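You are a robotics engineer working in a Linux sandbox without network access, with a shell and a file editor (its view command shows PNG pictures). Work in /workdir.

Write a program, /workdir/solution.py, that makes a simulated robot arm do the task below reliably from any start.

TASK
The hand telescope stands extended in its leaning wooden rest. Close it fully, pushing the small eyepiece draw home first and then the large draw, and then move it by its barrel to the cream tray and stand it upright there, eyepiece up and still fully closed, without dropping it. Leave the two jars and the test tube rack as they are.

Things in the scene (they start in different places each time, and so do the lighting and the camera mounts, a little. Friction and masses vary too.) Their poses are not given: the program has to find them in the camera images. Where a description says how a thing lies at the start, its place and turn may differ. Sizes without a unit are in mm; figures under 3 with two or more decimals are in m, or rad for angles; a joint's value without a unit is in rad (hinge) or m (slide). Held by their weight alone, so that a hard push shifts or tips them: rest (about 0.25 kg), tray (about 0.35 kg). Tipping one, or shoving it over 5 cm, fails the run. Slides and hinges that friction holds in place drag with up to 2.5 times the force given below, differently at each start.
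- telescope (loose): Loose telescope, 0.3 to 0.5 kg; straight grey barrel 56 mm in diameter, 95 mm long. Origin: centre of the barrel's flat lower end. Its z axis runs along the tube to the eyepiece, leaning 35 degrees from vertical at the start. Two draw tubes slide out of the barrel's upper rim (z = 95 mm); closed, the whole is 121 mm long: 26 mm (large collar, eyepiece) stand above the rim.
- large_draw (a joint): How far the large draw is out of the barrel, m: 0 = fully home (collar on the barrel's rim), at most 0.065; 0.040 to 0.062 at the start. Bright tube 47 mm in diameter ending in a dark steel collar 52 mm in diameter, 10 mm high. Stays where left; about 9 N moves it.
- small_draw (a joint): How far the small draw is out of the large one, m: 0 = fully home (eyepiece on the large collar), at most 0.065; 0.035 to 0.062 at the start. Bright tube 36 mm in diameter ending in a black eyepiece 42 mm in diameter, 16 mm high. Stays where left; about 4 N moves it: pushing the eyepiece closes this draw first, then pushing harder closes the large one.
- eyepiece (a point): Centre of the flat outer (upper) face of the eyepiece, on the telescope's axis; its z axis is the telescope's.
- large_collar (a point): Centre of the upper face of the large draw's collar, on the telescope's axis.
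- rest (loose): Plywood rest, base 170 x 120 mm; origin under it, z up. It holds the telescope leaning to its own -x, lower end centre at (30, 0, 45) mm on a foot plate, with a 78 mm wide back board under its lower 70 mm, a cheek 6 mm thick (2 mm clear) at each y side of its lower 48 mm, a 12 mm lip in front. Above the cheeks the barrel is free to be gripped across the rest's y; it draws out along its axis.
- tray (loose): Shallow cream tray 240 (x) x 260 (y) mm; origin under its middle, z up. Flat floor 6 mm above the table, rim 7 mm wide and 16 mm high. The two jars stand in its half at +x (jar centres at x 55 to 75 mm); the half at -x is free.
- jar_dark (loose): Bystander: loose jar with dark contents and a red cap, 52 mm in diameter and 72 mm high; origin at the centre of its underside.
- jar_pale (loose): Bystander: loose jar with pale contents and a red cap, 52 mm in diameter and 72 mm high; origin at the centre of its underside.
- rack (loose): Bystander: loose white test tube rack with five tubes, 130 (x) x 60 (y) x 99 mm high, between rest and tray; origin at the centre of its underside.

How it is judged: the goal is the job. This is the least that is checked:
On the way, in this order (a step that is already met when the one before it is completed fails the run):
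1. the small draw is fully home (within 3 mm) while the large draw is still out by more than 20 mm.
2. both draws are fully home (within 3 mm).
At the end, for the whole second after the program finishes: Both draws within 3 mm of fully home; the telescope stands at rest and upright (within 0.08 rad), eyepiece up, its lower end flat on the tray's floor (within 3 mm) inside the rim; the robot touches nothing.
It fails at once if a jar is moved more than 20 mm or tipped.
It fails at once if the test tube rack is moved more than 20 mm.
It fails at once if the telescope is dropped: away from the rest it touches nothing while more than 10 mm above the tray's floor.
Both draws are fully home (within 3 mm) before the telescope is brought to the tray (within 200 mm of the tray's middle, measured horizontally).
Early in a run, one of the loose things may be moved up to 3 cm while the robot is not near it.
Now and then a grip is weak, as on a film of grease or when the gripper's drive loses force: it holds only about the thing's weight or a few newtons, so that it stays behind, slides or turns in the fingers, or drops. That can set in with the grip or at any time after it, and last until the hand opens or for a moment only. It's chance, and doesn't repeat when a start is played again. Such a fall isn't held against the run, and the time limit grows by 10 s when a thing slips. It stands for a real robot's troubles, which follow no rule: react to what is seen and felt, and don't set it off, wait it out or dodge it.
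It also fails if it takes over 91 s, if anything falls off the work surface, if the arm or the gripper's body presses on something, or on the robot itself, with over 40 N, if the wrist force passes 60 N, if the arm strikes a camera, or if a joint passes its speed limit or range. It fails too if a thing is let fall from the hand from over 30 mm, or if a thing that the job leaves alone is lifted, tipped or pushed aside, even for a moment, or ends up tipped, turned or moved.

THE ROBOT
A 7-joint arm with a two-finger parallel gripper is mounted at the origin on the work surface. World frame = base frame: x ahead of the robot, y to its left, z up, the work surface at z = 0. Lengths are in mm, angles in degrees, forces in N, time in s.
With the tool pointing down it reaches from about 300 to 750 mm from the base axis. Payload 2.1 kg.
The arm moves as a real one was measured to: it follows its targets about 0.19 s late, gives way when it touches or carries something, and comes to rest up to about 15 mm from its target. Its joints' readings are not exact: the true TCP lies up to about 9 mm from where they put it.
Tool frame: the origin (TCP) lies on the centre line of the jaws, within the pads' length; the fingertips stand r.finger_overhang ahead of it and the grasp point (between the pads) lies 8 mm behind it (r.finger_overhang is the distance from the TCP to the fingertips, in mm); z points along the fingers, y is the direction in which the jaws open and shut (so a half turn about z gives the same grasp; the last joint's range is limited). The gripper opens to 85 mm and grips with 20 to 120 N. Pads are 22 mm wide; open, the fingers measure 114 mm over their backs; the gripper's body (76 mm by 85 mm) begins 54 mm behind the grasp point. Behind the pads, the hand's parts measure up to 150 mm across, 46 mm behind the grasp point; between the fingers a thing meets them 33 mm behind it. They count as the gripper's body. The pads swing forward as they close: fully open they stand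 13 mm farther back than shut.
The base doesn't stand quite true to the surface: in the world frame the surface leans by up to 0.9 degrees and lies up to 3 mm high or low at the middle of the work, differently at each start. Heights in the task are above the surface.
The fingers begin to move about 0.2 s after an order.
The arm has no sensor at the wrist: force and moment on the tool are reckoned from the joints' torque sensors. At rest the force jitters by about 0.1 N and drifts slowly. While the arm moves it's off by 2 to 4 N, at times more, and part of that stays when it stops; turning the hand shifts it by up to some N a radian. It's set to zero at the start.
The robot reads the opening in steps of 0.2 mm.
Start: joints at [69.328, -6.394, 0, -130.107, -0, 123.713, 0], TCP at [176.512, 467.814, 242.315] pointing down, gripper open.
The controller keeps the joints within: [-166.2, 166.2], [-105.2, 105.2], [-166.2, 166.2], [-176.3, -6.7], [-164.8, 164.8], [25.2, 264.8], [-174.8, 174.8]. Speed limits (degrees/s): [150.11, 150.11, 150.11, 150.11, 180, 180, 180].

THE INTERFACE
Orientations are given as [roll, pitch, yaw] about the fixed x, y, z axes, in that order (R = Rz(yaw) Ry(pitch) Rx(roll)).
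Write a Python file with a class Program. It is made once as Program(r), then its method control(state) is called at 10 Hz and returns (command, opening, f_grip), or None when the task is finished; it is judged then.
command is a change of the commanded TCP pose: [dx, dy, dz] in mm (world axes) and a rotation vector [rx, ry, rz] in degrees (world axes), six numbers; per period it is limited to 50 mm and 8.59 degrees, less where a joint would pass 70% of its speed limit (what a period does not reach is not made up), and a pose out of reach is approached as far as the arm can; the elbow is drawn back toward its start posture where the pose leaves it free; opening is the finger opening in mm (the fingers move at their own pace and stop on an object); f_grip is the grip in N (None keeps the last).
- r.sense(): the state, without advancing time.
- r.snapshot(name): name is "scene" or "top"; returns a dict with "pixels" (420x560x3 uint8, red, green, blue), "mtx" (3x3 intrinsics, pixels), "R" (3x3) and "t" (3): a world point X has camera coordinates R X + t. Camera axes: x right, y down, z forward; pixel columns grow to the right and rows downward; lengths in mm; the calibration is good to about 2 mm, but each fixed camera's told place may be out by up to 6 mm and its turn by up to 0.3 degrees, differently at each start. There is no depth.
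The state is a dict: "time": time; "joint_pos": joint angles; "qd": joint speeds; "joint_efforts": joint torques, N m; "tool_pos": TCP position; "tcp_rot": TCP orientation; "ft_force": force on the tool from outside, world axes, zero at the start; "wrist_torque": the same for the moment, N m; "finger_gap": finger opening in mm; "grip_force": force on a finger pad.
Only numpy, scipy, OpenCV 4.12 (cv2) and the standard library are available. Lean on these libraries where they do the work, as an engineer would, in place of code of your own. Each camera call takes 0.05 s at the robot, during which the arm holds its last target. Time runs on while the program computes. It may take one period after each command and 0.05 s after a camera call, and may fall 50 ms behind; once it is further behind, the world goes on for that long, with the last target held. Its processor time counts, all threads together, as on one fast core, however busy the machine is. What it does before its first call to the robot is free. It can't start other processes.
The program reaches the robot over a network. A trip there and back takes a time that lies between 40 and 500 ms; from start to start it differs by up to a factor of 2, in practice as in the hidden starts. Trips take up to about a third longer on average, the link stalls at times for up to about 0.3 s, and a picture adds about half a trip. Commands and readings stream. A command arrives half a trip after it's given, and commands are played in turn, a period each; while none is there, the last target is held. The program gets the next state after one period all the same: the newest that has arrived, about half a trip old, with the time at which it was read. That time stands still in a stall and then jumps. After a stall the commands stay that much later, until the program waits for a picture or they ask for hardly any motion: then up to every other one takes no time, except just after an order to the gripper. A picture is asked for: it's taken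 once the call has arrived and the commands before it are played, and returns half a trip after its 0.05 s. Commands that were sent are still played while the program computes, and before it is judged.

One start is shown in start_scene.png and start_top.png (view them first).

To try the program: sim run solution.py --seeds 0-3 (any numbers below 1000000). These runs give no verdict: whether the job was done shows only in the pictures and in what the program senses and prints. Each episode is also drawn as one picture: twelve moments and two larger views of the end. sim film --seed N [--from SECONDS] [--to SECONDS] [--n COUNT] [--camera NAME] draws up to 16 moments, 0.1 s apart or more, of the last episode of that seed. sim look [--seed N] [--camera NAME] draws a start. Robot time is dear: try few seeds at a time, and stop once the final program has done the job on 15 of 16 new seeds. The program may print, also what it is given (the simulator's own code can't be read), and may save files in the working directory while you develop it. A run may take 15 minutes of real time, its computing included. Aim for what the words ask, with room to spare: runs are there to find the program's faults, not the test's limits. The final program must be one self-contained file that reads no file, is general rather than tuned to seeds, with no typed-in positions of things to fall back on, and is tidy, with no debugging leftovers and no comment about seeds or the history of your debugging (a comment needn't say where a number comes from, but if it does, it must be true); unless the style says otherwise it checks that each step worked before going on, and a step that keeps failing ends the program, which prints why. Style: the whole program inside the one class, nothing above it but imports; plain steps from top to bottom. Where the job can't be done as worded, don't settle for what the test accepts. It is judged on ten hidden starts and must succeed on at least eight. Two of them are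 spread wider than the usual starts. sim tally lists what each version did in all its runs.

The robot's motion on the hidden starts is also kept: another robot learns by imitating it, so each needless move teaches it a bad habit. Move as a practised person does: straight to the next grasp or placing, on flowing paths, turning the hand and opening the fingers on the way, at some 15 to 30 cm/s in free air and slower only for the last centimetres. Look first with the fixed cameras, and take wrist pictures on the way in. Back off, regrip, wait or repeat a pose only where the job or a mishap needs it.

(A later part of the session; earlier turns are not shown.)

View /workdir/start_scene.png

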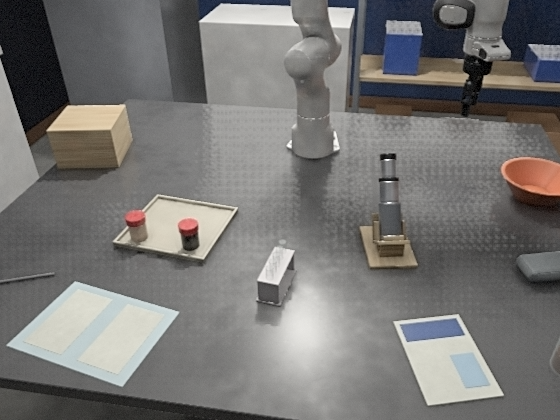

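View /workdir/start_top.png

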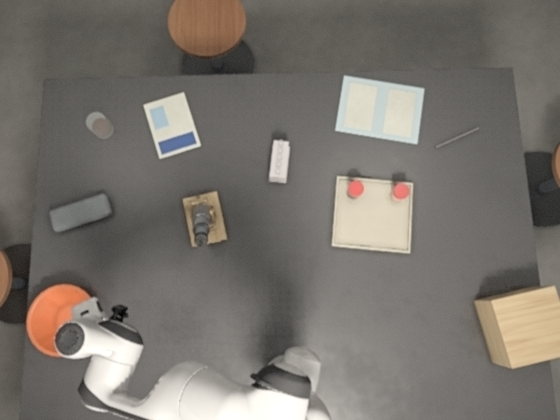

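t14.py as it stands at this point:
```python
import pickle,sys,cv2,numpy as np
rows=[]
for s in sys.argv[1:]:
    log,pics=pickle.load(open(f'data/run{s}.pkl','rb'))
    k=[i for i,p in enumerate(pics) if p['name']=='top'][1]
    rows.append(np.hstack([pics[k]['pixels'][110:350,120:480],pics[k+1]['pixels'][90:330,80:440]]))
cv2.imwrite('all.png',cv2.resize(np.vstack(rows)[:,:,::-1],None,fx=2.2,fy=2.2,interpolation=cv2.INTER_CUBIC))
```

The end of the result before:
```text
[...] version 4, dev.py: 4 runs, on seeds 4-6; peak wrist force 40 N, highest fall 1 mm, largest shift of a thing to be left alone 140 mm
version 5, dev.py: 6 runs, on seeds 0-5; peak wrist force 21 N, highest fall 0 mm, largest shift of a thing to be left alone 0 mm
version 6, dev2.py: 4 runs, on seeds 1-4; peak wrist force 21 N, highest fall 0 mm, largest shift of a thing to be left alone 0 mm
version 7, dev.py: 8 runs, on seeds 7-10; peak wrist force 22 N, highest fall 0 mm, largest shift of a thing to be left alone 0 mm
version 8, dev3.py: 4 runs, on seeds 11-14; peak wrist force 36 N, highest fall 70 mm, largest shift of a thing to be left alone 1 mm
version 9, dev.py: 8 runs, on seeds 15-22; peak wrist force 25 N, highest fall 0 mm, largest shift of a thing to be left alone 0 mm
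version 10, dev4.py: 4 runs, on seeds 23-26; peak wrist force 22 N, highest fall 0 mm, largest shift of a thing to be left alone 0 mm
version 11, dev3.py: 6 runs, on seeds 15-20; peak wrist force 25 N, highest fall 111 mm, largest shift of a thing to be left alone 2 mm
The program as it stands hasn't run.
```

```bash
cd /workdir && sed -n 798,860p solution.py; cat log.txt; python3 t14.py 17 18 20
```

View /workdir/pics/film_70_16.png

```text
    def see_hand(self, scene):
        """Find the black gripper's outline; where it shows tells how the camera and the joint readings disagree."""
        pos, rot = self.measured()
        outlines = [self.project(scene, rot.apply(part) + pos) for part in self.hand_shape()]
        zoom, margin = 3, 10
        corner = np.floor(np.vstack(outlines).min(0)) - 5
        size = (np.vstack(outlines).max(0) + 6 - corner).astype(int)
        mask = np.zeros(size[::-1] * zoom, np.float32)
        for outline in outlines:
            cv2.fillConvexPoly(mask, cv2.convexHull(np.int32((outline - corner) * zoom * 16)), 1, shift=4)

        # A pixel tells whether the gripper covers it only as far as the background is lighter than the gripper.
        crop = np.c_[np.eye(2) / zoom, corner - margin]
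        now, before = (cv2.warpAffine(view["shade"], crop, (size + 2 * margin) * zoom, borderMode=cv2.BORDER_REPLICATE,
                                      flags=cv2.INTER_LINEAR | cv2.WARP_INVERSE_MAP)
                       for view in (scene, self.first_views[1]))
        black = np.median(now[margin * zoom:-margin * zoom, margin * zoom:-margin * zoom][mask > 0])
        telling = np.clip((before - black) / 0.3, 0.05, 1)
        covered = np.clip((before - now) / np.maximum(before - black, 0.3), 0, 1)

        def total(picture, pattern):
            return cv2.matchTemplate(np.float32(telling * picture), np.float32(pattern), cv2.TM_CCORR)

        seen, drawn = (cv2.GaussianBlur(m, (0, 0), 1.5) - cv2.GaussianBlur(m, (0, 0), 7) for m in (covered, mask))
        near_edge = cv2.GaussianBlur(abs(drawn), (0, 0), 2) > 0.03
        spread = total(seen ** 2, near_edge) * total(1, drawn ** 2)
        _, match, _, at = cv2.minMaxLoc(total(seen, drawn) / np.sqrt(abs(spread) + 1e-6))
        self.match = match
        if match < 0.22:
            return

        # That fixes the shift across the line of sight; along it, the top camera and the table's height decide.
        ray = pos - scene["eye"]
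        shift = -(np.array(at) / zoom - margin) * (scene["R"][2] @ ray) / scene["mtx"][0, 0] @ scene["R"][:2]
        weight, pull = self.depth_cues
        self.shift = shift + ray * (ray @ (pull - weight @ shift)) / (ray @ weight @ ray)
seed 15: ran (47.02 s, 0.27 s of it while the program computed)
  peaks (forces smoothed over 0.04 s; joint_speed as a share of its limit): {'wrist_N': 21.13, 'joint_speed': 0.43}
  printed:
    data/r_1799217887449011.pkl
      0.7 rest [652.6 182.9  45. ] yaw -17.9 L 50.0 S 60.5 c 1.44
      3.8 hand 0.42 [-1.2  1.1 -0.2] -> [-0.1 -4.5 -1.5]
      3.8 rest [652.8 183.   45. ] yaw -17.9 L 50.0 S 61.0 c 1.50
      10.3 hand 0.58 [-0.1 -4.5 -1.5] -> [-3.  -5.7  1. ]
      10.3 rest [652.7 182.9  45. ] yaw -17.8 L 0.5 S 0.0 c 0.84
      drop 0 9 62
      turn 0 flip False
    14.4 s: the telescope slipped out of the fingers
      16.1 rest [653.  183.3  45. ] yaw -17.9 L 0.0 S 21.5 c 0.85
      18.0 hand 0.58 [-1.2  1.1 -0.2] -> [-1.5 -7.9 -0.2]
      18.0 rest [653.1 183.2  45. ] yaw -17.8 L 0.5 S 21.5 c 0.85
      22.4 hand 0.60 [-1.5 -7.9 -0.2] -> [-2.3 -5.7  0.5]
      22.4 rest [654.4 183.3  45. ] yaw -18.4 L 0.5 S 0.0 c 0.79
    24.2 s: the fingers closed to 85 mm, not on the barrel
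      26.0 rest [654.7 183.2  45. ] yaw -18.2 L 1.0 S 22.0 c 0.84
      27.6 hand 0.62 [-1.2  1.1 -0.2] -> [-1.7 -5.5  0. ]
      27.6 rest [654.4 183.2  45. ] yaw -18.3 L 1.0 S 22.0 c 0.83
      32.1 hand 0.58 [-1.7 -5.5  0. ] -> [-1.5 -6.4 -0. ]
      32.1 rest [655.8 183.1  45. ] yaw -18.5 L 0.5 S 0.0 c 0.81
    33.8 s: the fingers closed to 85 mm, not on the barrel
      35.6 rest [655.5 183.2  45. ] yaw -18.4 L 0.5 S 22.0 c 0.91
      37.5 hand 0.60 [-1.2  1.1 -0.2] -> [-1.7 -5.5  0. ]
      37.5 rest [655.7 183.   45. ] yaw -18.4 L 1.0 S 21.5 c 0.87
      42.0 hand 0.57 [-1.7 -5.5  0. ] -> [-1.5 -6.4 -0. ]
      42.0 rest [657.1 183.1  45. ] yaw -19.2 L 0.5 S 0.0 c 0.84
    43.7 s: the fingers closed to 85 mm, not on the barrel
      45.5 rest [657.2 183.1  45. ] yaw -19.1 L 1.0 S 22.0 c 0.91
    Stopped: the telescope was not standing on the tray after four tries
     reach@0.0 push_draws@3.3 grip_barrel@9.8 carry@12.7 find_again@14.4 reach@15.6 push_draws@17.6 grip_barrel@22.0 find_again@24.2 reach@25.6 push_draws@27.2 grip_barrel@31.6 find_again@33.8 reach@35.2 push_draws@36.8 grip_barrel@41.5 find_again@43.7 @45.1
    carry grip min 0 gap 36.2..62.1 astray 13
seed 16: ran (38.23 s, 0.22 s of it while the program computed)
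  peaks (forces smoothed over 0.04 s; joint_speed as a share of its limit): {'wrist_N': 22.34, 'joint_speed': 0.38}
  printed:
    data/r_1799217887402969.pkl
      0.6 rest [ 605.9 -210.    45. ] yaw -1.6 L 51.5 S 45.5 c 1.56
      5.1 hand 0.59 [-1.7 -7.7 -0.4] -> [ -4.6 -11.    3. ]
      5.1 rest [ 606.  -210.1   45. ] yaw -1.8 L 51.5 S 45.5 c 1.53
      11.2 hand 0.68 [ -4.6 -11.    3. ] -> [ -5.7 -13.1   3.8]
      11.2 rest [ 607.3 -210.    45. ] yaw -1.8 L 0.0 S 0.0 c 1.20
      drop 9 4 62
      turn 0 flip False
    15.5 s: the telescope slipped out of the fingers
      17.2 rest [ 612.7 -210.3   45. ] yaw -2.5 L 13.0 S 33.5 c 0.72
      19.3 hand 0.64 [-1.7 -7.7 -0.4] -> [ -4.6 -11.1   2.8]
      19.3 rest [ 612.6 -210.3   45. ] yaw -2.3 L 2.5 S 1.5 c 0.85
    22.1 s: the fingers closed to 0 mm, not on the barrel
      23.8 rest [ 612.3 -210.4   45. ] yaw -2.1 L 0.0 S 3.5 c 1.06
      24.5 hand 0.65 [-1.7 -7.7 -0.4] -> [ -5.2 -12.1   3.1]
      24.5 rest [ 612.3 -210.3   45. ] yaw -2.0 L 64.5 S 31.5 c 1.04
    Stopped: the draws never came to a stop
     reach@0.0 push_draws@4.7 grip_barrel@10.7 carry@13.5 find_again@15.5 reach@16.8 grip_barrel@20.2 find_again@22.1 reach@23.4 close_telescope@26.0 push_draws@27.2 @36.6
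    carry grip min 0 gap 40.2..62.1 astray 19
seed 17: ran (58.55 s, 3.34 s of it while the program computed)
  peaks (forces smoothed over 0.04 s; joint_speed as a share of its limit): {'wrist_N': 19.75, 'joint_speed': 0.71}
  printed:
    data/r_1799217887420901.pkl
      0.8 rest [568.9 190.3  45. ] yaw 8.5 L 53.0 S 46.5 c 1.61
      3.9 hand 0.49 [-3.1  4.2 -0.5] -> [-2.4 -0.9 -1.2]
      3.9 rest [569.1 190.1  45. ] yaw 8.4 L 53.0 S 46.5 c 1.70
      10.2 hand 0.54 [-2.4 -0.9 -1.2] -> [-5.5 -2.1  1.4]
      10.2 rest [569.6 190.1  45. ] yaw 8.3 L -0.5 S 0.0 c 1.11
      drop 12 4 62
      turn 0 flip False
    15.0 s: the telescope slipped out of the fingers
      16.9 rest [519.4 184.7  45. ] yaw 8.1 L 3.0 S 9.0 c 0.05
      loose [('1.30', array([469.4,  64. ,  -2.7]), 'lying'), ('0.87', array([485.3,  74.9,   0. ]), 'standing'), ('1.30', array([469.4,  64.2,  -2.7]), 'lying'), ('0.87', array([485.5,  74.8,   0. ]), 'standing'), ('1.17', array([447.2,  53.9,   0.6]), 'lying'), ('0.76', array([445.8,  54.7,   0. ]), 'standing')] lying [421.1  31.5  28.8] yaw -152 [-11.5   3.6  -2.2]
      25.2 hand 0.24 [-11.5   3.6  -2.2] -> [-32.4  11.8  12. ]
      again lying 1.43 in tray [-96.6 156.6  31. ]
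    27.6 s: the fingers closed to 85 mm, not on the barrel
      29.6 rest [520.1 185.1  45. ] yaw 7.6 L 2.5 S 35.5 c 0.06
      loose [('1.12', array([434. ,  68.9,   0.7]), 'lying'), ('0.79', array([476.5,  97.2,   0. ]), 'standing'), ('0.89', array([460.4,  86.4,  -2.7]), 'lying'), ('0.79', array([476.6,  97.1,   0. ]), 'standing'), ('1.06', array([434.6,  64.8,   0.8]), 'lying'), ('0.71', array([489.4,  36.9,   0. ]), 'standing')] lying [486.6 101.1  28.5] yaw 35 [-13.7   3.4  -2.5]
      37.2 hand 0.49 [-13.7   3.4  -2.5] -> [-12.2  -2.2  -3.6]
      again lying 1.48 in tray [ -8.7 224.9  31. ]
    39.1 s: the fingers closed to 85 mm, not on the barrel
      41.0 rest [519.7 184.5  45. ] yaw 8.3 L 4.0 S 40.0 c 0.04
      loose [('1.12', array([433.9,  69.4,   0.7]), 'lying'), ('0.80', array([476.3,  98.4,   0. ]), 'standing'), ('0.89', array([460.8,  86.5,  -2.7]), 'lying'), ('0.80', array([477.7,  99.3,   0. ]), 'standing'), ('1.08', array([435.1,  64.9,   0.7]), 'lying'), ('0.73', array([489.6,  36.5,   0. ]), 'standing')] lying [486.9 101.   28.6] yaw 35 [-13.3   3.8  -2.4]
      48.8 hand 0.51 [-13.3   3.8  -2.4] -> [-12.3  -3.3  -2.9]
      again lying 1.45 in tray [ -5.2 218.7  31. ]
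    50.7 s: the fingers closed to 85 mm, not on the barrel
      52.6 rest [519.6 184.8  45. ] yaw 7.9 L 24.5 S 21.0 c 0.04
      loose [('1.16', array([433.2,  71.2,   0.6]), 'lying'), ('0.82', array([476.4,  96.9,   0. ]), 'standing'), ('0.90', array([460. ,  85.6,  -2.6]), 'lying'), ('0.82', array([476.8,  97.2,   0. ]), 'standing'), ('1.08', array([434.8,  64.4,   0.8]), 'lying'), ('0.73', array([489.6,  36.6,   0. ]), 'standing')] lying [486.6 101.3  28.5] yaw 35 [-13.7   3.8  -2.5]
    Stopped: the telescope was not standing on the tray after four tries
     reach@0.0 push_draws@3.4 grip_barrel@9.6 carry@12.6 find_again@15.0 reach@20.2 grip_barrel@25.9 find_again@27.6 reach@32.3 grip_barrel@36.7 find_again@39.1 reach@43.8 grip_barrel@48.1 find_again@50.7 @55.3
    carry grip min 0 gap 48.9..62.1 astray 21
seed 18: ran (23.5 s, 0.65 s of it while the program computed)
  peaks (forces smoothed over 0.04 s; joint_speed as a share of its limit): {'wrist_N': 20.09, 'joint_speed': 0.42}
  printed:
    data/r_1799217887221036.pkl
      0.7 rest [ 664.9 -210.1   45. ] yaw -19.5 L 59.0 S 34.0 c 1.62
      5.3 hand 0.65 [-1.1 -1.7 -0.3] -> [ -1.7 -12.2   2.7]
      5.3 rest [ 663.7 -211.6   45. ] yaw -20.0 L 58.5 S 34.5 c 1.78
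      11.3 hand 0.51 [ -1.7 -12.2   2.7] -> [ -4.9 -11.4   4.5]
      11.3 rest [ 666.6 -211.2   45. ] yaw -19.9 L 1.0 S 0.0 c 1.29
      drop 18 4 62
      turn 0 flip False
    16.6 s: the telescope slipped out of the fingers
      18.5 rest [ 668.1 -209.7   45. ] yaw -19.9 L 41.0 S 17.5 c 0.03
      loose [('1.03', array([476.3,  40.6,  -0.1]), 'lying'), ('0.76', array([517.9,  35.1,   0. ]), 'standing'), ('1.03', array([476.4,  40.4,  -0.1]), 'lying'), ('0.83', array([436.1,  43. ,   0. ]), 'standing'), ('0.53', array([ 504.4, -235.5,    0.2]), 'lying'), ('0.49', array([ 537. , -205.3,    0. ]), 'standing')] in rest [ 667.1 -211.4   44.7] yaw -20 [-1.1 -1.7 -0.3]
    Stopped: cannot find the fallen telescope within reach
     reach@0.0 push_draws@4.8 grip_barrel@10.8 carry@13.7 find_again@16.6 @20.8
    carry grip min 0 gap 51.3..62.1 astray 10
seed 19: ran (41.66 s, 0.3 s of it while the program computed)
  peaks (forces smoothed over 0.04 s; joint_speed as a share of its limit): {'wrist_N': 19.84, 'joint_speed': 0.45}
  printed:
    data/r_1799217927262427.pkl
      0.8 rest [ 599.7 -345.8   45. ] yaw -47.8 L 59.5 S 47.5 c 2.02
      5.6 hand 0.45 [9.5 6.8 2. ] -> [11.8 -1.1  2.8]
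      5.6 rest [ 599.7 -345.9   45. ] yaw -47.7 L 59.0 S 48.0 c 2.28
      11.9 hand 0.34 [11.8 -1.1  2.8] -> [12.6 -2.   2.4]
      11.9 rest [ 600.6 -347.    45. ] yaw -48.1 L 2.0 S 0.0 c 1.29
      drop 5 4 62
      turn 0 flip False
    16.1 s: the telescope slipped out of the fingers
      17.8 rest [ 607.2 -340.1   45. ] yaw -48.2 L 1.0 S 1.0 c 1.21
      19.8 hand 0.39 [9.5 6.8 2. ] -> [12.  -3.3  2.9]
      19.8 rest [ 607.1 -340.1   45. ] yaw -48.2 L 1.0 S 65.0 c 1.22
      27.8 hand 0.37 [12.  -3.3  2.9] -> [11.8 -2.3  2.9]
      27.8 rest [ 608.1 -341.2   45. ] yaw -48.5 L 1.5 S 0.0 c 1.18
    29.6 s: the fingers closed to 85 mm, not on the barrel
      31.5 rest [ 608.3 -341.    45. ] yaw -48.6 L 1.5 S 0.0 c 1.18
      32.2 hand 0.35 [9.5 6.8 2. ] -> [12.1 -0.5  2.3]
      32.2 rest [ 608.4 -341.1   45. ] yaw -48.4 L 1.5 S 0.0 c 1.20
    33.9 s: the fingers closed to 85 mm, not on the barrel
      35.8 rest [ 608.3 -341.2   45. ] yaw -48.6 L 1.5 S 0.0 c 0.98
      36.6 hand 0.35 [9.5 6.8 2. ] -> [12.2 -1.3  2.4]
      36.6 rest [ 608.2 -341.1   45. ] yaw -48.8 L 1.5 S 0.0 c 1.19
    38.3 s: the fingers closed to 85 mm, not on the barrel
      40.2 rest [ 608.1 -341.2   45. ] yaw -48.6 L 1.5 S 0.0 c 1.00
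    Stopped: the telescope was not standing on the tray after four tries
     reach@0.0 push_draws@5.0 grip_barrel@11.5 carry@14.4 find_again@16.1 reach@17.3 close_telescope@21.0 push_draws@22.1 grip_barrel@27.3 find_again@29.6 reach@31.0 grip_barrel@31.8 find_again@33.9 reach@35.3 grip_barrel@36.1 find_again@38.3 @39.7
    carry grip min 0 gap 40.2..62.1 astray 21
seed 20: ran (57.03 s, 2.86 s of it while the program computed)
  peaks (forces smoothed over 0.04 s; joint_speed as a share of its limit): {'wrist_N': 24.95, 'joint_speed': 0.39}
  printed:
    data/r_1799217947748569.pkl
      0.7 rest [ 558.9 -167.    45. ] yaw -11.0 L 54.0 S 38.5 c 1.98
      5.0 hand 0.56 [ 2.9 -2.4  0.6] -> [ 4.7 -2.6 -0.7]
      5.0 rest [ 559.1 -167.    45. ] yaw -10.8 L 54.0 S 38.5 c 1.99
      10.8 hand 0.63 [ 4.7 -2.6 -0.7] -> [ 1.4 -2.2  1.8]
      10.8 rest [ 560.  -167.1   45. ] yaw -10.8 L 1.0 S 0.0 c 1.31
      drop 16 2 56
      turn 0 flip False
    15.6 s: the telescope slipped out of the fingers
      17.3 rest [ 562.2 -166.1   45. ] yaw -9.8 L 5.5 S 9.5 c 0.04
      loose [('0.96', array([556.2,  45.7,   0.4]), 'lying'), ('1.14', array([492.1,   9.9,   0. ]), 'standing'), ('0.97', array([557.2,  46.3,   0.4]), 'lying'), ('0.88', array([550. ,  51.3,   0. ]), 'standing'), ('0.69', array([554.6, -14.7,  -1.2]), 'lying'), ('0.84', array([581.9, -65.8,   0. ]), 'standing')] standing [500.4   8.1   4.7] yaw 1 [ 8.7 -2.   1.7]
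      24.7 hand 0.54 [ 8.7 -2.   1.7] -> [ 7.  -3.2  3.4]
      again standing 1.85 in tray [ -37.8 -185.     3. ]
    26.4 s: the fingers closed to 85 mm, not on the barrel
      28.3 rest [ 561.7 -166.1   45. ] yaw -9.8 L 6.0 S 9.0 c 0.04
      loose [('0.96', array([556.7,  46.1,   0.4]), 'lying'), ('1.15', array([494.9,   9.7,   0. ]), 'standing'), ('0.68', array([555.9, -14.5,  -1.2]), 'lying'), ('0.84', array([581.9, -66.1,   0. ]), 'standing'), ('0.96', array([556.9,  46.1,   0.4]), 'lying'), ('0.88', array([547.4,  51.1,   0. ]), 'standing')] standing [499.8   7.8   4.6] yaw 1 [ 8.1 -2.4  1.6]
      36.2 hand 0.55 [ 8.1 -2.4  1.6] -> [ 7.3 -3.2  2.5]
      again standing 1.84 in tray [ -38.2 -185.2    3. ]
    37.9 s: the fingers closed to 85 mm, not on the barrel
      39.8 rest [ 562.4 -165.8   45. ] yaw -10.0 L 6.0 S 10.5 c 0.05
      loose [('0.96', array([557. ,  48.2,   0.5]), 'lying'), ('1.15', array([492.8,   9.7,   0. ]), 'standing'), ('0.97', array([556. ,  45.9,   0.4]), 'lying'), ('0.88', array([549.9,  51.1,   0. ]), 'standing'), ('0.68', array([550.8, -29.2,  -1.1]), 'lying'), ('0.84', array([581.9, -65.9,   0. ]), 'standing')] standing [499.7   8.    4.6] yaw 1 [ 8.2 -2.3  1.6]
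      47.8 hand 0.55 [ 8.2 -2.3  1.6] -> [ 7.4 -3.1  2.5]
      again standing 1.82 in tray [ -37.5 -185.5    3. ]
    49.5 s: the fingers closed to 85 mm, not on the barrel
      51.3 rest [ 561.9 -165.9   45. ] yaw -9.9 L 5.5 S 10.0 c 0.05
      loose [('0.97', array([557.1,  46.6,   0.4]), 'lying'), ('1.12', array([494.7,   9.7,   0. ]), 'standing'), ('0.69', array([549. , -16.9,  -1.1]), 'lying'), ('0.84', array([582.1, -66.2,   0. ]), 'standing'), ('0.97', array([556.8,  46.5,   0.4]), 'lying'), ('0.89', array([549.7,  51.3,   0. ]), 'standing')] standing [499.6   7.9   4.6] yaw 1 [ 8.3 -2.4  1.6]
    Stopped: the telescope was not standing on the tray after four tries
     reach@0.0 push_draws@4.5 grip_barrel@10.4 carry@13.1 find_again@15.6 reach@19.5 grip_barrel@24.1 find_again@26.4 reach@31.2 grip_barrel@35.7 find_again@37.9 reach@42.7 grip_barrel@47.3 find_again@49.5 @54.2
    carry grip min 0 gap 41.6..56.1 astray 10
seed 15 drawn, picture: /workdir/pics/film_70_15.png
seed 16 drawn, picture: /workdir/pics/film_70_16.png
seed 17 drawn, picture: /workdir/pics/film_70_17.png
seed 18 drawn, picture: /workdir/pics/film_70_18.png
seed 19 drawn, picture: /workdir/pics/film_70_19.png
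seed 20 drawn, picture: /workdir/pics/film_70_20.png
6 run
```

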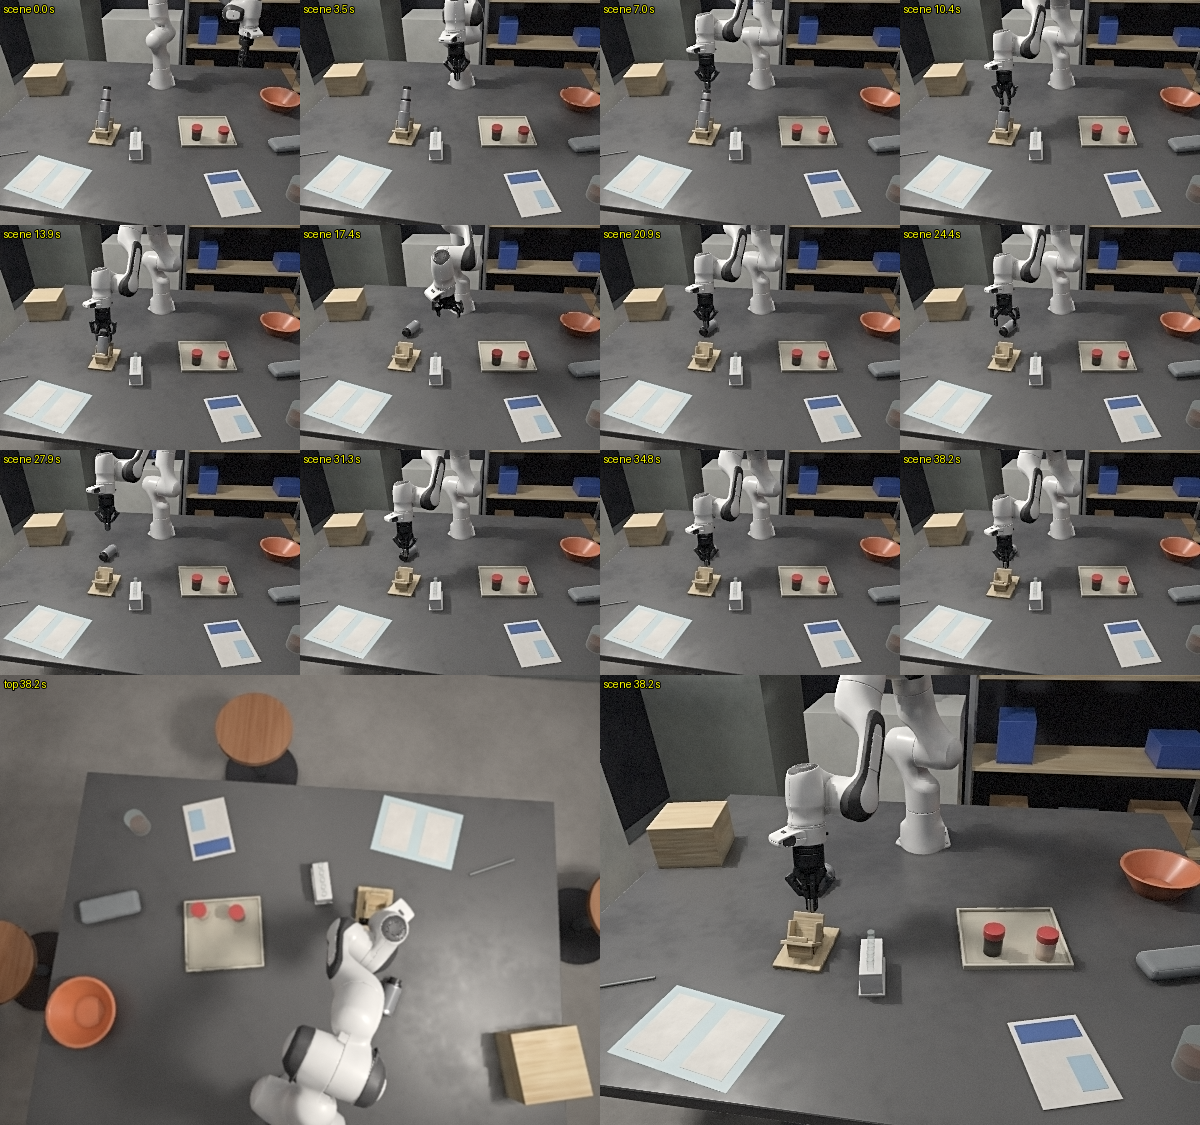

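View /workdir/all.png

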